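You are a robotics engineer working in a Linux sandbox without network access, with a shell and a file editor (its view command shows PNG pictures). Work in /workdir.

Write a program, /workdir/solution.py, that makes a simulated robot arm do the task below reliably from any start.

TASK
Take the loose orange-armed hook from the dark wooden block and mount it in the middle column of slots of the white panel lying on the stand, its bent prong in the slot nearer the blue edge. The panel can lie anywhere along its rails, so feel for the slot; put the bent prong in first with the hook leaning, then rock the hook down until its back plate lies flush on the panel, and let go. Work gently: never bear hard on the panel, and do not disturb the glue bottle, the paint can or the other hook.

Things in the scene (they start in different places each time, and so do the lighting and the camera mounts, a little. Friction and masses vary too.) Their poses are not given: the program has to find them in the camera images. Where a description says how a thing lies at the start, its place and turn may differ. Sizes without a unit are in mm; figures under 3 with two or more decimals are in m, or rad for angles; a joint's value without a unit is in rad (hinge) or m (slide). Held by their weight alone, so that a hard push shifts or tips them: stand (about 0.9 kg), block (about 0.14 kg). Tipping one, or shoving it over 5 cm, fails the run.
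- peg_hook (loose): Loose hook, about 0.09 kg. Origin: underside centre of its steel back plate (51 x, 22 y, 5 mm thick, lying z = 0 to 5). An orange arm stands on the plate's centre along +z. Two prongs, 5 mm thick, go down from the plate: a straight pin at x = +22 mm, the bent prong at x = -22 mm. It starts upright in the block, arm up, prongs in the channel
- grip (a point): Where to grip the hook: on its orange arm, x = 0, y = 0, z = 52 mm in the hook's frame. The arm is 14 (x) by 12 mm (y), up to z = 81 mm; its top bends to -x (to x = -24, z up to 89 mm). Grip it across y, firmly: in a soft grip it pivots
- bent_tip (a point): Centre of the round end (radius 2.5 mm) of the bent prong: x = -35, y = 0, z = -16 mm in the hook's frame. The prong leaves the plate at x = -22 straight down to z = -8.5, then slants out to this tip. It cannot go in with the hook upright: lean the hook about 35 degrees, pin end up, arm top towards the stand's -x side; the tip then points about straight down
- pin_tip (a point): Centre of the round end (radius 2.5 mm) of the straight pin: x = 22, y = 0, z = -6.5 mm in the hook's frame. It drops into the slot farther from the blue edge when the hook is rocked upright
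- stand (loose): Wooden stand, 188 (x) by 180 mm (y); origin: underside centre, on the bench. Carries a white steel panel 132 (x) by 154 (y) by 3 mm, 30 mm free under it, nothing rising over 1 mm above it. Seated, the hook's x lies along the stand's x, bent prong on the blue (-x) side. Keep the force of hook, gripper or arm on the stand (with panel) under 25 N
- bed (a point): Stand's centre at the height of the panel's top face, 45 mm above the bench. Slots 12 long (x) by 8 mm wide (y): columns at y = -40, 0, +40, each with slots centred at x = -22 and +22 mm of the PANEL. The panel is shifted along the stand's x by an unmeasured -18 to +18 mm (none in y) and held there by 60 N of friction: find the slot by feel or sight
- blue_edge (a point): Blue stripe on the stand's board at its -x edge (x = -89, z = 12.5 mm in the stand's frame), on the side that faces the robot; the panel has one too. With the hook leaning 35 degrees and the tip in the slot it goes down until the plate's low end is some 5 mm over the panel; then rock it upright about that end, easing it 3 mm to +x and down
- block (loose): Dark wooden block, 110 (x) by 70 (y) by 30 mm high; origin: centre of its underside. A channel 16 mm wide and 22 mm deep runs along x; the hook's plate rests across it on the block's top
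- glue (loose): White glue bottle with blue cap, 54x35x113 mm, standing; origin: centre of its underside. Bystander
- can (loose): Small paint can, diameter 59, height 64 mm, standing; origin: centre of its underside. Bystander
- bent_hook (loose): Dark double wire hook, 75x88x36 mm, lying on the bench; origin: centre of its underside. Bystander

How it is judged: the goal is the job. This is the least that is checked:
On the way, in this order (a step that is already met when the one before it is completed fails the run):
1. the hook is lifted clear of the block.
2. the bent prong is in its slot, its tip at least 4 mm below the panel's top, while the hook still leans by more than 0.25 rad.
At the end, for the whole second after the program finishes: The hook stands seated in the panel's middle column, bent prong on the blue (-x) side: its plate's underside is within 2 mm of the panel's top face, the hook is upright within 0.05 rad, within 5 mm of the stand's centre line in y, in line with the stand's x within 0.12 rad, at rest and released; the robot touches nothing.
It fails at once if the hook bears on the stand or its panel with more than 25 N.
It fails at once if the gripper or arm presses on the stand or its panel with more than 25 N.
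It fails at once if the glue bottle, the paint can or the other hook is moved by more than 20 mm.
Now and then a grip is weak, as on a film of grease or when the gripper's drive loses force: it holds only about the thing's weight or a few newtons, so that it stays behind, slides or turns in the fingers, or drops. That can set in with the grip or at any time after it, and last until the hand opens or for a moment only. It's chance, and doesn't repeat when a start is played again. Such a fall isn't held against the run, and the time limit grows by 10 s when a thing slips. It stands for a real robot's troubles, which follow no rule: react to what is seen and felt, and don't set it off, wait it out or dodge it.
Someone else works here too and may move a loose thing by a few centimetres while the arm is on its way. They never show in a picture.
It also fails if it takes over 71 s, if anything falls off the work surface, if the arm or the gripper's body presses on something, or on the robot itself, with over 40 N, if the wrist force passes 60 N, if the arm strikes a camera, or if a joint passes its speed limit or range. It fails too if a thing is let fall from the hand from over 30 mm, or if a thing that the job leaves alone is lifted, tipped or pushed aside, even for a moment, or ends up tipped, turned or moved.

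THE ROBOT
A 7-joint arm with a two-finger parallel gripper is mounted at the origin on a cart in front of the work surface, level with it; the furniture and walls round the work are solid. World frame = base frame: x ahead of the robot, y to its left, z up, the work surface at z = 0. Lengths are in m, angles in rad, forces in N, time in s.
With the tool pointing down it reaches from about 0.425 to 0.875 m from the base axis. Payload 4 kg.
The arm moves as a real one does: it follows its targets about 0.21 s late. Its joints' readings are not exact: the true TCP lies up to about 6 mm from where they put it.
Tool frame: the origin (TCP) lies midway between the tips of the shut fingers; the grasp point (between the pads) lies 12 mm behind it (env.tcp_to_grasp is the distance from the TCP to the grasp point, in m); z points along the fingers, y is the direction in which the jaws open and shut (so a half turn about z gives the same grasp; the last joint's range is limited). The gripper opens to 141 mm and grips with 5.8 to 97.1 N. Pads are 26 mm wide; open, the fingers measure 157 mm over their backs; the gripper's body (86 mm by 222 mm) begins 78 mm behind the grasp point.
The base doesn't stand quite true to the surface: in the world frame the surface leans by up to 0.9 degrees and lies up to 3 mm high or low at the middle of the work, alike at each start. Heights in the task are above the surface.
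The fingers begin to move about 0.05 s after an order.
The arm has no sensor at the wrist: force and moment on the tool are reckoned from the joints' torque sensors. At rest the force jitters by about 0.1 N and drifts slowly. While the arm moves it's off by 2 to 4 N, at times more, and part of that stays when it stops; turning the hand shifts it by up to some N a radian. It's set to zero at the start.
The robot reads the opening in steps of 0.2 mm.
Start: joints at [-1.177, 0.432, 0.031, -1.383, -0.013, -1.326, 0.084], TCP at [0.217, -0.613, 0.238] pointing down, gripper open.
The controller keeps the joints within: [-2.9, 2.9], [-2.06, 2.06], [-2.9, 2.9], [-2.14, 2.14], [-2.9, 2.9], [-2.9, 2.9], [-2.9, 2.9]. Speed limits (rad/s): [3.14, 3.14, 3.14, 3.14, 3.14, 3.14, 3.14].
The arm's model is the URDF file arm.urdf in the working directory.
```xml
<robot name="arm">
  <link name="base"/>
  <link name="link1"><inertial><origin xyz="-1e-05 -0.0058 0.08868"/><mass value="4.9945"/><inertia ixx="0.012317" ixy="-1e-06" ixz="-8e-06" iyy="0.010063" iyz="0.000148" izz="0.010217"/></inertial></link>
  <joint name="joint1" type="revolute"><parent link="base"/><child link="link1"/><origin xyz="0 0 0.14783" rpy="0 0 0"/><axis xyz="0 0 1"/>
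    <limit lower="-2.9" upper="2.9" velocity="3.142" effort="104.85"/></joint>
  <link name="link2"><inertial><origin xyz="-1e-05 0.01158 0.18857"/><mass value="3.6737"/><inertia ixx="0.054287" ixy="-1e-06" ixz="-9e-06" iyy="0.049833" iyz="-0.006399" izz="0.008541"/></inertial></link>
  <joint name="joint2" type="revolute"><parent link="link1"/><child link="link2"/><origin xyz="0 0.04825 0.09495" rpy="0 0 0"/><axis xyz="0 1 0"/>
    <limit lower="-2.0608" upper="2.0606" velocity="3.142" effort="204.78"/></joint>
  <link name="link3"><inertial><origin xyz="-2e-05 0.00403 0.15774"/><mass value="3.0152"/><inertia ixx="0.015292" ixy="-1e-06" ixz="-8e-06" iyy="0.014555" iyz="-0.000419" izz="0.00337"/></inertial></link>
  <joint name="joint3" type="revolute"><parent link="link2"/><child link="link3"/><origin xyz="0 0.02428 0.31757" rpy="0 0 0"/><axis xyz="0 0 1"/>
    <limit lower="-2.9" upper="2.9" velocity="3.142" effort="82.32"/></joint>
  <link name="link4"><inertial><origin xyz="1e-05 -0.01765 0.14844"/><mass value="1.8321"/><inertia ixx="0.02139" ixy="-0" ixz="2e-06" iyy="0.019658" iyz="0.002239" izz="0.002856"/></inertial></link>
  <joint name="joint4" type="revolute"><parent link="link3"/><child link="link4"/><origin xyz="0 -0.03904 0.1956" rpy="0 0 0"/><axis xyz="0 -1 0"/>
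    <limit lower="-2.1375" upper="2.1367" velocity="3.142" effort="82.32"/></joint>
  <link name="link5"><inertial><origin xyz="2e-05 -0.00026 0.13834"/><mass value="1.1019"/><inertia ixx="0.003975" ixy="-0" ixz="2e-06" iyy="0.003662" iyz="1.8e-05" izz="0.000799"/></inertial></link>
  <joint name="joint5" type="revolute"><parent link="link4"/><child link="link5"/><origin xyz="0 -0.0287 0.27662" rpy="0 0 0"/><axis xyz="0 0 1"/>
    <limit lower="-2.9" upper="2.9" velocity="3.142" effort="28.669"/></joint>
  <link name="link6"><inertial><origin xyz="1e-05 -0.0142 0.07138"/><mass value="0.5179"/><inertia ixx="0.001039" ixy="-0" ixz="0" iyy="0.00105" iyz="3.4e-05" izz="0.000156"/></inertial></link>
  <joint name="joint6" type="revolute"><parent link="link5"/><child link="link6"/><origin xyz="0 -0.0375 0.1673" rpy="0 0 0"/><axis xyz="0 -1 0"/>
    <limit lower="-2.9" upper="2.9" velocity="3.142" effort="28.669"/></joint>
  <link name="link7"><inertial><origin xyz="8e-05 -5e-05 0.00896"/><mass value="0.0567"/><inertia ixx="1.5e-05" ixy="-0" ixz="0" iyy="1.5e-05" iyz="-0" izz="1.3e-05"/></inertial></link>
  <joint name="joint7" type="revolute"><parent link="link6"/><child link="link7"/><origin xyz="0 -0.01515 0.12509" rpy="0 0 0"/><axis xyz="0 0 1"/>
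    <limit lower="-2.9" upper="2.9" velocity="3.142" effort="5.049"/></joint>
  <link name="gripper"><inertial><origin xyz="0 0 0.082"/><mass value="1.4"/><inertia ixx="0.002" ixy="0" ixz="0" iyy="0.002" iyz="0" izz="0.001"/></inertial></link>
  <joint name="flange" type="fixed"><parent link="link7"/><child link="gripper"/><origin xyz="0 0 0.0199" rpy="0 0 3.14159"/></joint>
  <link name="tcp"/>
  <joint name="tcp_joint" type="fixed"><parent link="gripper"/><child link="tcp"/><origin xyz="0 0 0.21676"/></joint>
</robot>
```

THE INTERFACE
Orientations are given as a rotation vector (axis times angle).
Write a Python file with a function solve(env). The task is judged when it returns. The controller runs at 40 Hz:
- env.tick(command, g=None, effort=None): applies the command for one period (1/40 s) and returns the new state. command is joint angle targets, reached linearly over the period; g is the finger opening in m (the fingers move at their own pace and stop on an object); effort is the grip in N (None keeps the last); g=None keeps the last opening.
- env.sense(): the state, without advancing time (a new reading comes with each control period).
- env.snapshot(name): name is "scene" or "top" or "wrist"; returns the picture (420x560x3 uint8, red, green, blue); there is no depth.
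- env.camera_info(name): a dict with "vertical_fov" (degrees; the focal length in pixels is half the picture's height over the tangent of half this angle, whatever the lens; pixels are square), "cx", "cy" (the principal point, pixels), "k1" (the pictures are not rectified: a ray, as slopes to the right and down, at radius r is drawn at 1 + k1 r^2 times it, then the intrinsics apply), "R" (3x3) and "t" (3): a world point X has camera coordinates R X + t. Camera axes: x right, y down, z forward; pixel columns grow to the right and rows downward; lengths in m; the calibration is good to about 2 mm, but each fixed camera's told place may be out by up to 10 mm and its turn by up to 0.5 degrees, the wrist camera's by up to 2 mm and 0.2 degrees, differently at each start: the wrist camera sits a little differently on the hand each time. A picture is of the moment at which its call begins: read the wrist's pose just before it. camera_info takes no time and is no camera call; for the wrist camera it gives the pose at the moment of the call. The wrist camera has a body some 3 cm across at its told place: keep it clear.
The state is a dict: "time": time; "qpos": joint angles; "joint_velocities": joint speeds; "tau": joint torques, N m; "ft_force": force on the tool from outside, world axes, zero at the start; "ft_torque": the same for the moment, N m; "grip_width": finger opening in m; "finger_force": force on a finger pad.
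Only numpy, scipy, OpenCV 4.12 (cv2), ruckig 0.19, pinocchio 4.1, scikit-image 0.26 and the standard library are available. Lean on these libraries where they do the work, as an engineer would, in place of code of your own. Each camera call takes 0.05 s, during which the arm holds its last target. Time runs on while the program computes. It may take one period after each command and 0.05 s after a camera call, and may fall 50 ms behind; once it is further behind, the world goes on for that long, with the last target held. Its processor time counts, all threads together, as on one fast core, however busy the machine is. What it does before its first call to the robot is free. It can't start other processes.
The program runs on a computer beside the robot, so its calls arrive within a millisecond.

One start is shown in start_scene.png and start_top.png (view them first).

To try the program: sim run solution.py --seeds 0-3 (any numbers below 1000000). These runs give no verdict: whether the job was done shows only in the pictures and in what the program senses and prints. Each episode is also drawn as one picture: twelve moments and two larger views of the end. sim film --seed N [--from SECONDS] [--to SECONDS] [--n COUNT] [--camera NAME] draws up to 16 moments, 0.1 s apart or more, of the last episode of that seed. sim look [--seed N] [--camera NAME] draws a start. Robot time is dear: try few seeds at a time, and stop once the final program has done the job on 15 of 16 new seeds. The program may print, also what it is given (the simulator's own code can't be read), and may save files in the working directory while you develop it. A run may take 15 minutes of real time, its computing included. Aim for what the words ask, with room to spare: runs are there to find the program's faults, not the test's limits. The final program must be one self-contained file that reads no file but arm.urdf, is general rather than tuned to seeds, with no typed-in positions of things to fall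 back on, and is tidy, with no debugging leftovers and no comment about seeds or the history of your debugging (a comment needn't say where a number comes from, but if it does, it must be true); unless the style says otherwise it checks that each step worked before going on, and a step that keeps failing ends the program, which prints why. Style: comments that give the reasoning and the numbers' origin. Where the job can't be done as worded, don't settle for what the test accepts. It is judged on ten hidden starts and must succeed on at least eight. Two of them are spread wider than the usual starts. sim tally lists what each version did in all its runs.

```bash
cd /workdir; ls -la; sim --help; nproc; cat arm.urdf | head -5
```

View /workdir/start_scene.png

View /workdir/start_top.png

```text
total 572
drwxr-xr-x  3 agent agent   4096 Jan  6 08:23 .
drwxr-xr-x 23 root  root    4096 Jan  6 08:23 ..
-rw-r--r--  1 agent agent   3473 Jan  1  1970 arm.urdf
drwxr-xr-x  2 agent agent   4096 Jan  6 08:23 pics
-rw-r--r--  1 agent agent 261405 Jan  1  1970 start_scene.png
-rw-r--r--  1 agent agent 305557 Jan  1  1970 start_top.png
usage: sim [-h] {run,look,film,tally} ...

positional arguments:
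  {run,look,film,tally}

options:
  -h, --help            show this help message and exit
4
<robot name="arm">
  <link name="base"/>
  <link name="link1"><inertial><origin xyz="-1e-05 -0.0058 0.08868"/><mass value="4.9945"/><inertia ixx="0.012317" ixy="-1e-06" ixz="-8e-06" iyy="0.010063" iyz="0.000148" izz="0.010217"/></inertial></link>
  <joint name="joint1" type="revolute"><parent link="base"/><child link="link1"/><origin xyz="0 0 0.14783" rpy="0 0 0"/><axis xyz="0 0 1"/>
    <limit lower="-2.9" upper="2.9" velocity="3.142" effort="104.85"/></joint>
```

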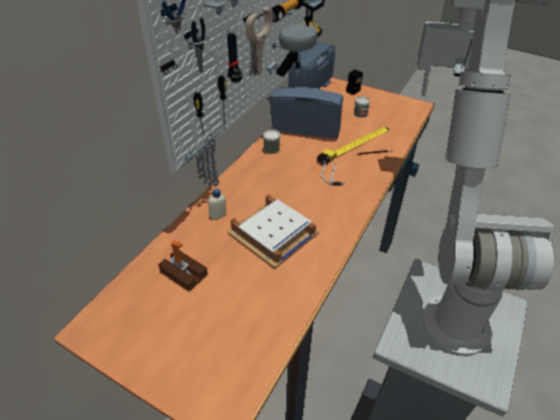

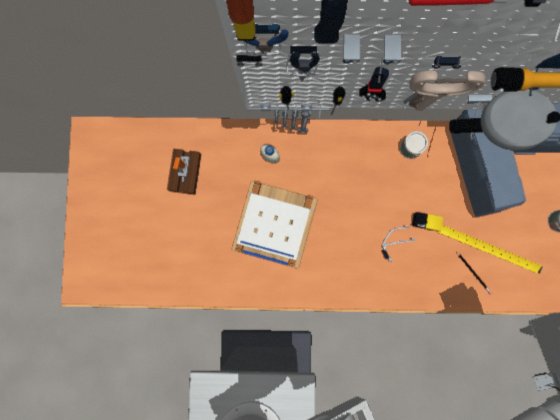

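```bash
cd /workdir; sim run --help; sim look --help; sim film --help; sim tally --help; ls pics; for s in 0 1 2 3 4 5; do sim look --seed $s --camera top; done; sim look --seed 0 --camera wrist; python3 -c "import matplotlib; print(matplotlib.__version__)"; python3 --version
```

```text
usage: sim run [-h] [--seeds SEEDS] [--film] program

positional arguments:
  program

options:
  -h, --help     show this help message and exit
  --seeds SEEDS
  --film
usage: sim look [-h] [--seed SEED] [--camera CAMERA]

options:
  -h, --help       show this help message and exit
  --seed SEED
  --camera CAMERA
usage: sim film [-h] [--seed SEED] [--from START] [--to STOP] [--n N]
                [--camera CAMERA]

options:
  -h, --help       show this help message and exit
  --seed SEED
  --from START
  --to STOP
  --n N
  --camera CAMERA
usage: sim tally [-h] [program]

positional arguments:
  program

options:
  -h, --help  show this help message and exit
picture: /workdir/pics/look_1.png
picture: /workdir/pics/look_2.png
picture: /workdir/pics/look_3.png
picture: /workdir/pics/look_4.png
picture: /workdir/pics/look_5.png
picture: /workdir/pics/look_6.png
picture: /workdir/pics/look_7.png
Python 3.13.15
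Traceback (most recent call last):
  File "<string>", line 1, in <module>
    import matplotlib; print(matplotlib.__version__)
    ^^^^^^^^^^^^^^^^^
ModuleNotFoundError: No module named 'matplotlib'
```

```bash
cd /workdir; for s in 6 7 8 9 10 11; do sim look --seed $s --camera top; done; python3 -c "
import cv2,numpy as np
ims=[cv2.imread(f'pics/look_{i}.png') for i in [1,2,3,4,5,6,8,9,10,11,12,13]]
print(ims[0].shape)
cv2.imwrite('m.png',np.vstack([np.hstack(ims[i:i+3]) for i in range(0,12,3)]))"
```

View /workdir/m.png

View /workdir/pics/look_7.png

```text
picture: /workdir/pics/look_8.png
picture: /workdir/pics/look_9.png
picture: /workdir/pics/look_10.png
picture: /workdir/pics/look_11.png
picture: /workdir/pics/look_12.png
picture: /workdir/pics/look_13.png
(420, 560, 3)
```

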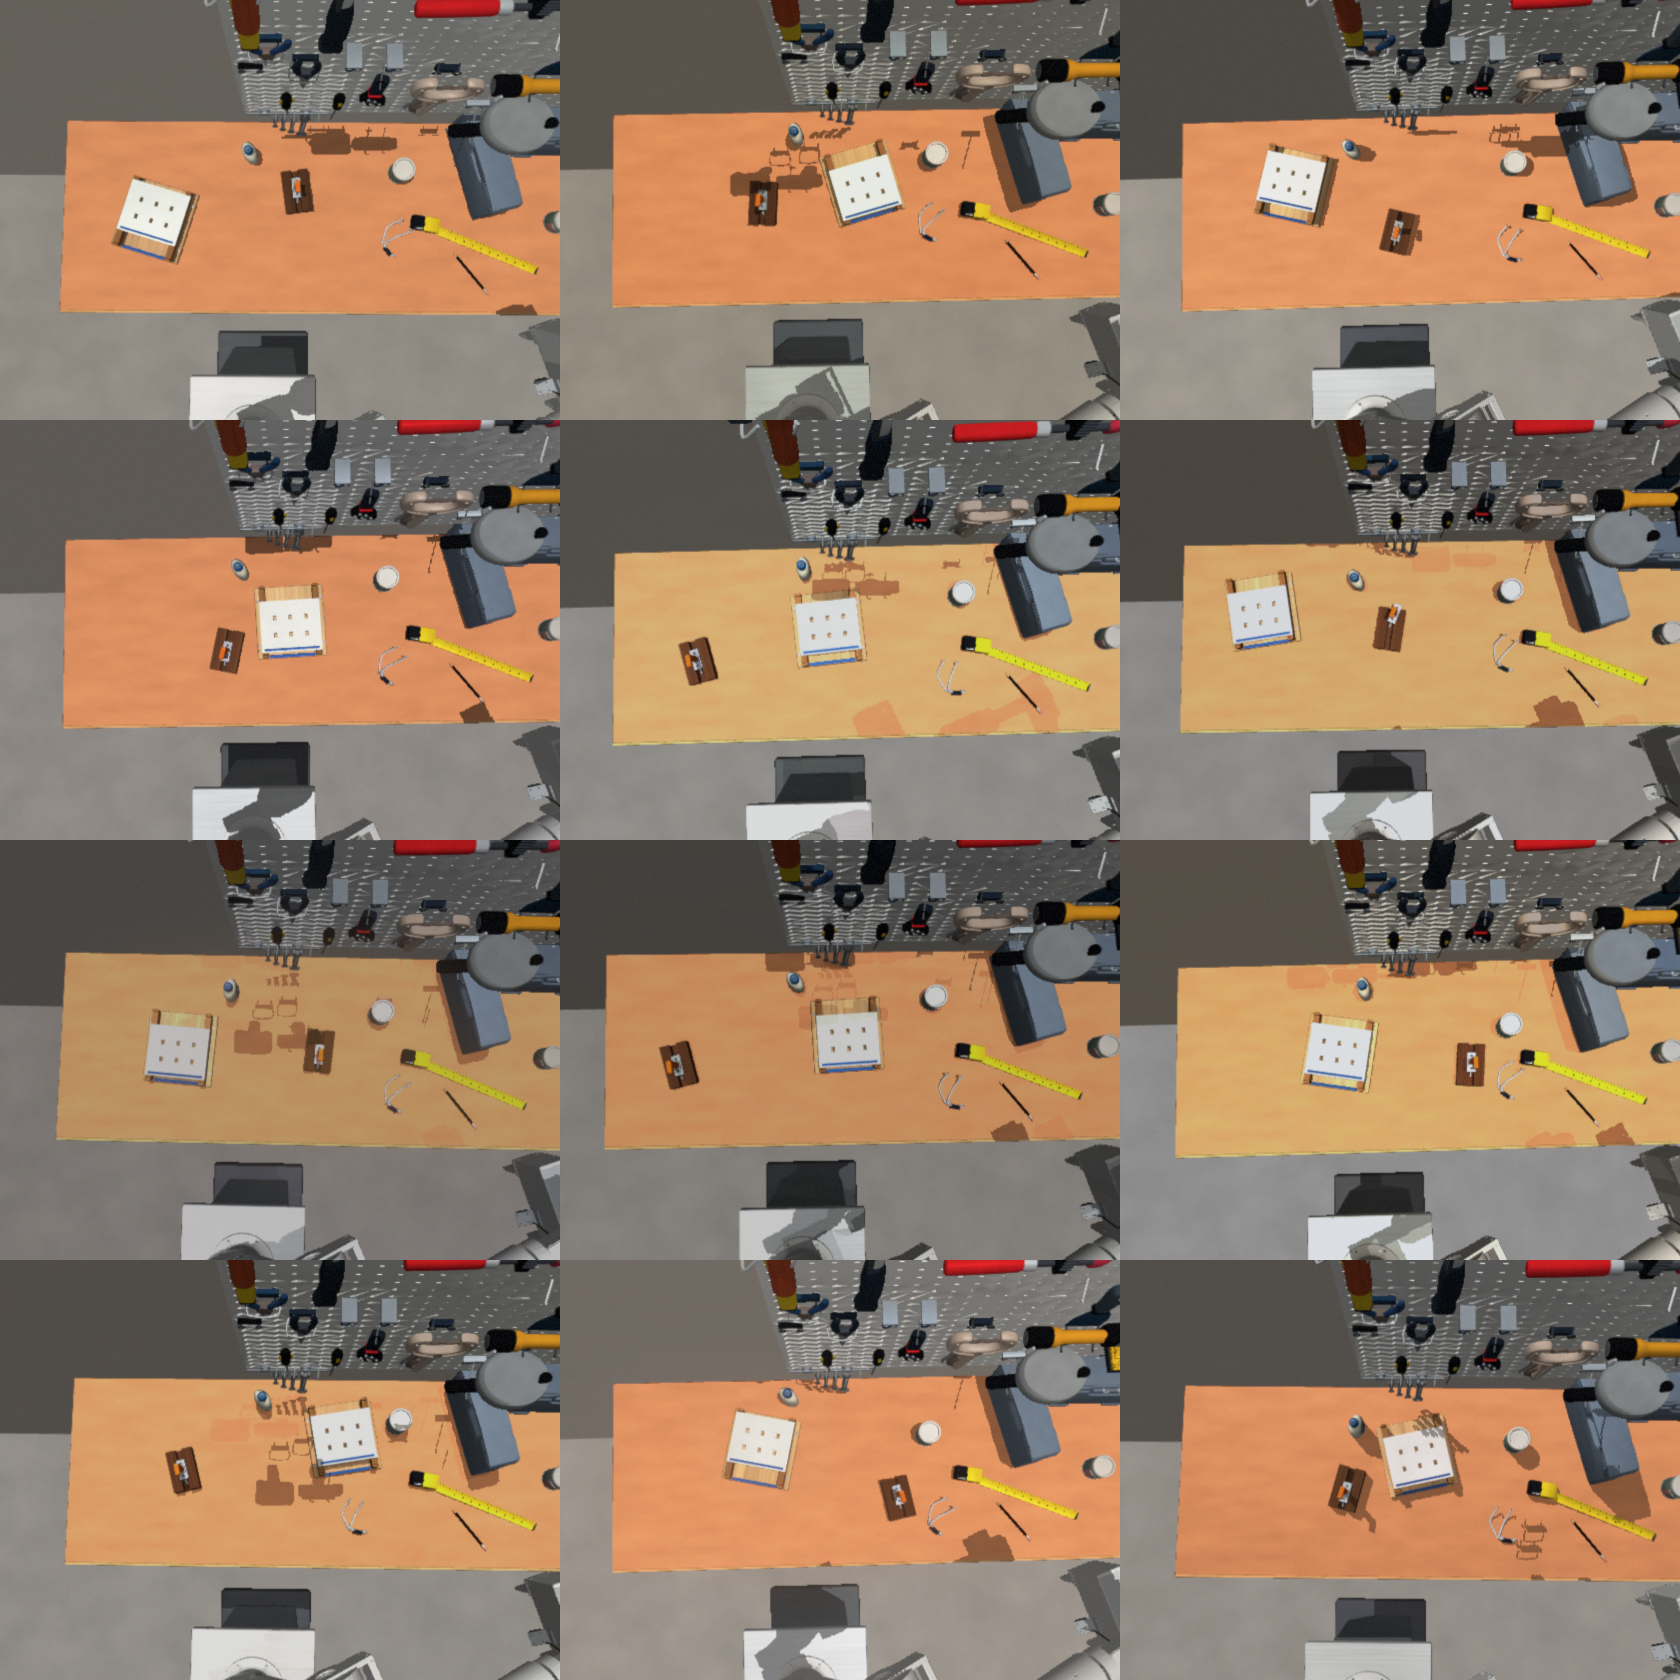

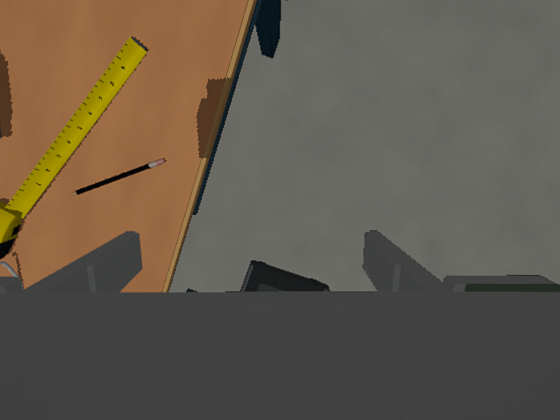

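```bash
cd /workdir; mkdir -p dev; cat > probe.py <<'E'
import numpy as np, pinocchio as pin, cv2, os
np.set_printoptions(precision=4,suppress=True)
def solve(env):
    m=pin.buildModelFromUrdf('arm.urdf'); d=m.createData(); f=m.getFrameId('tcp')
    s=env.sense(); print(s, env.tcp_to_grasp, [a for a in dir(env) if a[0]!='_'])
    pin.framesForwardKinematics(m,d,np.array(s['qpos'])); T=d.oMf[f].homogeneous; print(T)
    for n in ['scene','top','wrist']:
        c=env.camera_info(n); print(n,c); R=np.array(c['R']);t=np.array(c['t']); print('pos',-R.T@t)
    C=np.eye(4);C[:3,:3]=R.T;C[:3,3]=-R.T@t
    print(np.linalg.inv(T)@C)
E
sim run probe.py --seeds 0-1
```

```text
seed 0: ran (1.3 s)
  peaks (forces smoothed over 0.04 s; joint_speed as a share of its limit): {'wrist_N': 0.02, 'joint_speed': 0.0}
  printed:
    {'time': 0.0, 'qpos': array([-1.1802,  0.4325,  0.0342, -1.3834, -0.0132, -1.3259,  0.0854]), 'joint_velocities': array([-0.0026, -0.0015, -0.0024,  0.0003,  0.0012,  0.0045,  0.0005]), 'tau': array([  0.163 , -44.1401,  -1.802 ,  18.8319,  -1.5929,  -0.114 ,
             0.0189]), 'ft_force': array([0., 0., 0.]), 'ft_torque': array([-0.0019, -0.0013, -0.0029]), 'finger_force': 0.0, 'grip_width': 0.140576} 0.0115 ['IKError', 'camera_info', 'sense', 'snapshot', 'tcp_to_grasp', 'tick']
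    [[ 0.333  -0.9429  0.0014  0.2174]
     [-0.9429 -0.333   0.0006 -0.6128]
     [-0.0001 -0.0015 -1.      0.2383]
     [ 0.      0.      0.      1.    ]]
    scene {'vertical_fov': 51.18081215792314, 'cx': 274.7818402190855, 'cy': 205.79619694801315, 'k1': -0.09517228505350639, 'R': array([[-0.8956, -0.4446, -0.0133],
           [-0.29  ,  0.6064, -0.7404],
           [ 0.3372, -0.6593, -0.672 ]]), 't': array([0.4138, 0.2638, 1.0196])}
    pos [0.1033 0.6962 0.886 ]
    top {'vertical_fov': 42.959607188812384, 'cx': 281.6563697478127, 'cy': 219.1639994981494, 'k1': -0.007653723941508303, 'R': array([[-0.0002, -1.    ,  0.0055],
           [-0.9967, -0.0003, -0.0817],
           [ 0.0817, -0.0055, -0.9966]]), 't': array([-0.0711,  0.5547,  1.3474])}
    pos [ 0.4428 -0.0636  1.3886]
    wrist {'vertical_fov': 65.47001264573754, 'cx': 276.71240036206075, 'cy': 208.59468430326038, 'k1': 0.01798421183917631, 'R': array([[-0.943 , -0.3327, -0.0019],
           [-0.3244,  0.9183,  0.2269],
           [-0.0738,  0.2146, -0.9739]]), 't': array([-0.0142,  0.6039,  0.5874])}
    pos [ 0.2259 -0.6853  0.435 ]
    [[-0.0004 -0.9739 -0.2268  0.0711]
     [ 1.     -0.0003 -0.0004  0.0158]
     [ 0.0003 -0.2268  0.9739 -0.1967]
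     [ 0.      0.      0.      1.    ]]
seed 1: ran (1.3 s)
  peaks (forces smoothed over 0.04 s; joint_speed as a share of its limit): {'wrist_N': 0.02, 'joint_speed': 0.0}
  printed:
    {'time': 0.0, 'qpos': array([-1.1802,  0.4325,  0.0342, -1.3834, -0.0132, -1.3259,  0.0854]), 'joint_velocities': array([-0.0022, -0.0005,  0.0027,  0.0026,  0.0016,  0.0024,  0.0013]), 'tau': array([  0.1644, -44.1297,  -1.797 ,  18.8443,  -1.5836,  -0.11  ,
             0.0187]), 'ft_force': array([0., 0., 0.]), 'ft_torque': array([ 0.0029, -0.0066,  0.002 ]), 'finger_force': 0.0, 'grip_width': 0.140576} 0.0115 ['IKError', 'camera_info', 'sense', 'snapshot', 'tcp_to_grasp', 'tick']
    [[ 0.333  -0.9429  0.0014  0.2174]
     [-0.9429 -0.333   0.0006 -0.6128]
     [-0.0001 -0.0015 -1.      0.2383]
     [ 0.      0.      0.      1.    ]]
    scene {'vertical_fov': 51.18081215792314, 'cx': 274.7818402190855, 'cy': 205.79619694801315, 'k1': -0.09517228505350639, 'R': array([[-0.8718, -0.4899, -0.0005],
           [-0.3294,  0.5869, -0.7397],
           [ 0.3627, -0.6447, -0.673 ]]), 't': array([0.4567, 0.2743, 1.0128])}
    pos [0.1212 0.7157 0.8847]
    top {'vertical_fov': 42.959607188812384, 'cx': 281.6563697478127, 'cy': 219.1639994981494, 'k1': -0.007653723941508303, 'R': array([[-0.0191, -0.9998,  0.007 ],
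           [-0.9982,  0.0187, -0.0577],
           [ 0.0575, -0.0081, -0.9983]]), 't': array([-0.074 ,  0.5178,  1.3529])}
    pos [ 0.4376 -0.0728  1.381 ]
    wrist {'vertical_fov': 65.47001264573754, 'cx': 276.71240036206075, 'cy': 208.59468430326038, 'k1': 0.01798421183917631, 'R': array([[-0.943 , -0.3327, -0.0019],
           [-0.3244,  0.9183,  0.2269],
           [-0.0738,  0.2146, -0.9739]]), 't': array([-0.0142,  0.6039,  0.5874])}
    pos [ 0.2259 -0.6853  0.435 ]
    [[-0.0004 -0.9739 -0.2269  0.0711]
     [ 1.     -0.0003 -0.0004  0.0158]
     [ 0.0004 -0.2269  0.9739 -0.1967]
     [ 0.      0.      0.      1.    ]]
2 run
```

```bash
cd /workdir; python3 -c "
import cv2,numpy as np
P=[(297,191),(203,203),(278,232),(227,230),(138,241),(270,208),(319,211),(119,225),(350,225),(184,210),(337,237),(227,229)]
ims=[cv2.imread(f'pics/look_{i}.png') for i in [1,2,3,4,5,6,8,9,10,11,12,13]]
c=[cv2.resize(im[y-32:y+32,x-32:x+32],None,fx=6,fy=6,interpolation=cv2.INTER_CUBIC) for im,(x,y) in zip(ims,P)]
cv2.imwrite('m.png',np.vstack([np.hstack(c[i:i+4]) for i in range(0,12,4)]))
a=cv2.imread('start_scene.png');b=cv2.imread('start_top.png')
cv2.imwrite('m2.png',np.vstack([cv2.resize(a[:300,100:450],None,fx=3,fy=3,interpolation=cv2.INTER_CUBIC),cv2.resize(b[:200,200:550],None,fx=3,fy=3,interpolation=cv2.INTER_CUBIC)]))"
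```

View /workdir/m.png

View /workdir/m2.png

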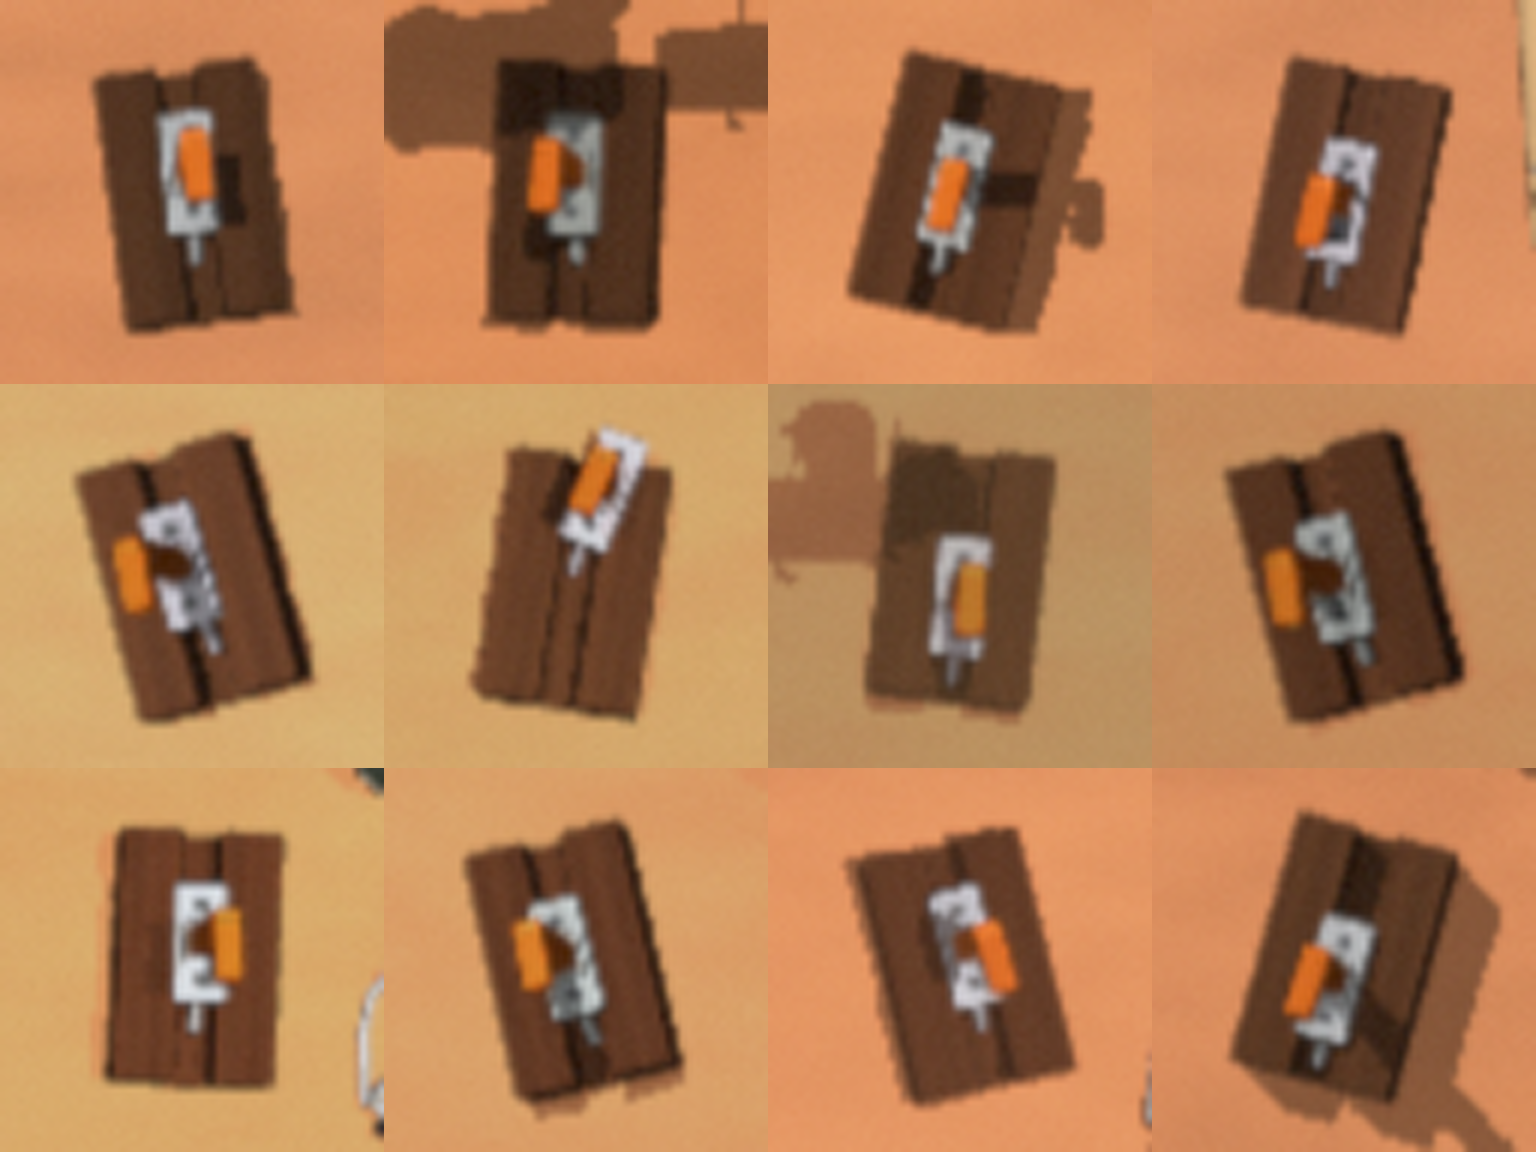

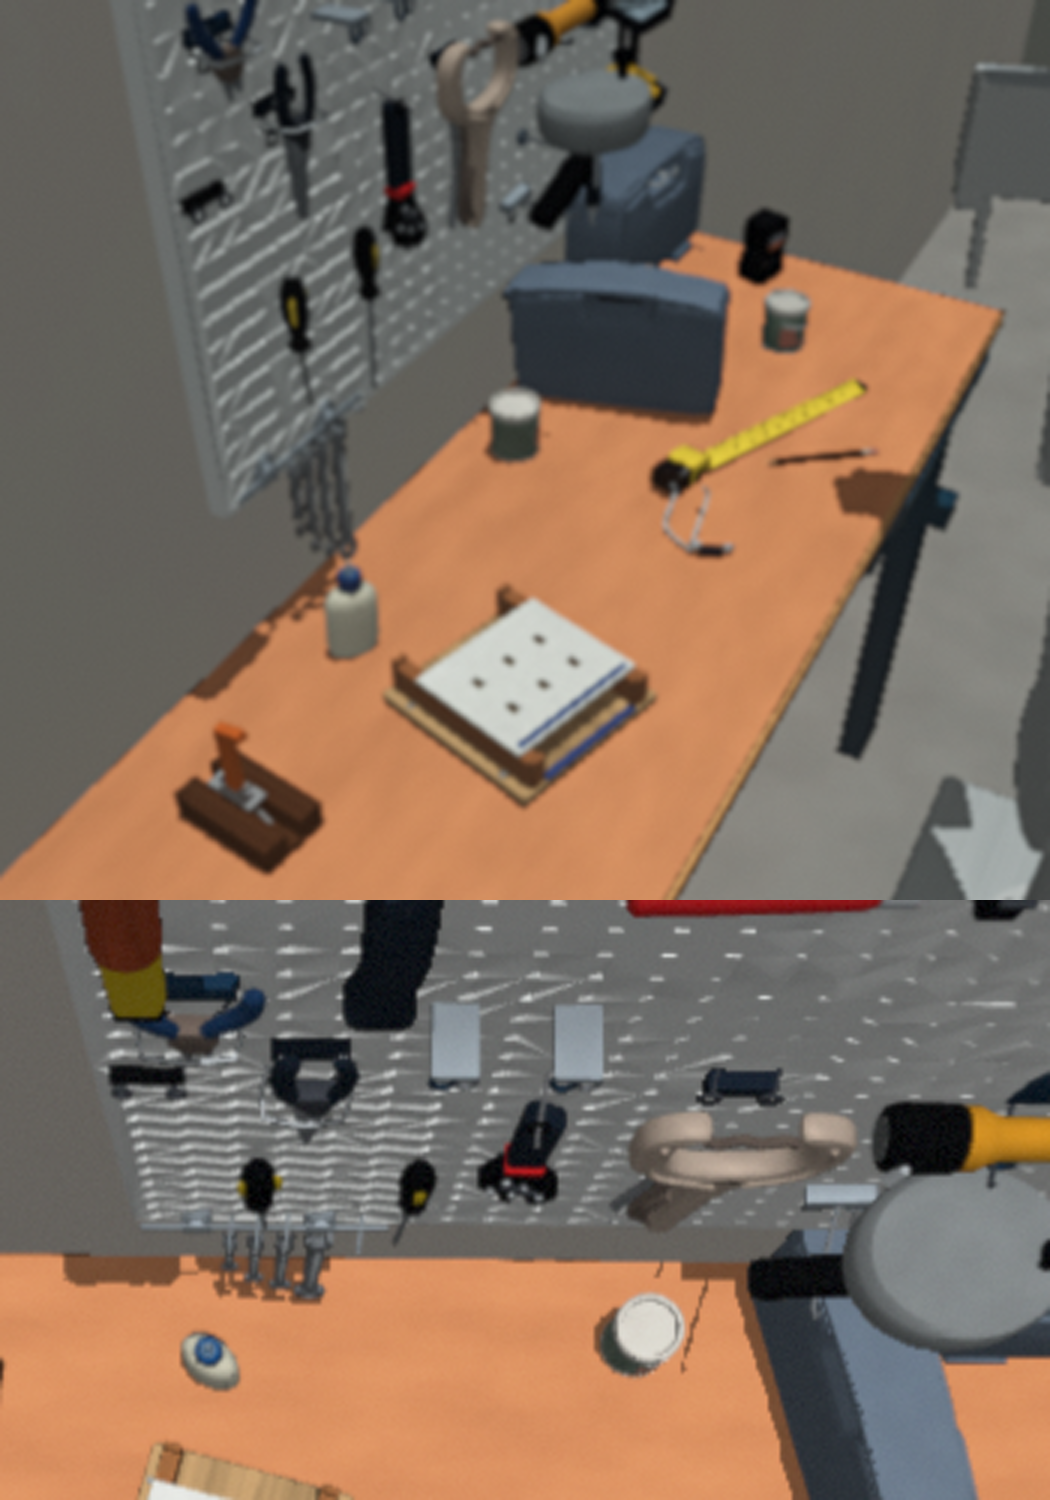

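```bash
cd /workdir; sim look --seed 0 --camera scene; python3 -c "
import cv2,numpy as np
a=cv2.imread('pics/look_14.png');b=cv2.imread('pics/look_1.png')
cv2.imwrite('m2.png',np.vstack([cv2.resize(a[:250,100:450],None,fx=4,fy=4,interpolation=cv2.INTER_CUBIC),cv2.resize(b[:200,210:560],None,fx=4,fy=4,interpolation=cv2.INTER_CUBIC)]))"
```

View /workdir/m2.png

```text
picture: /workdir/pics/look_14.png
```

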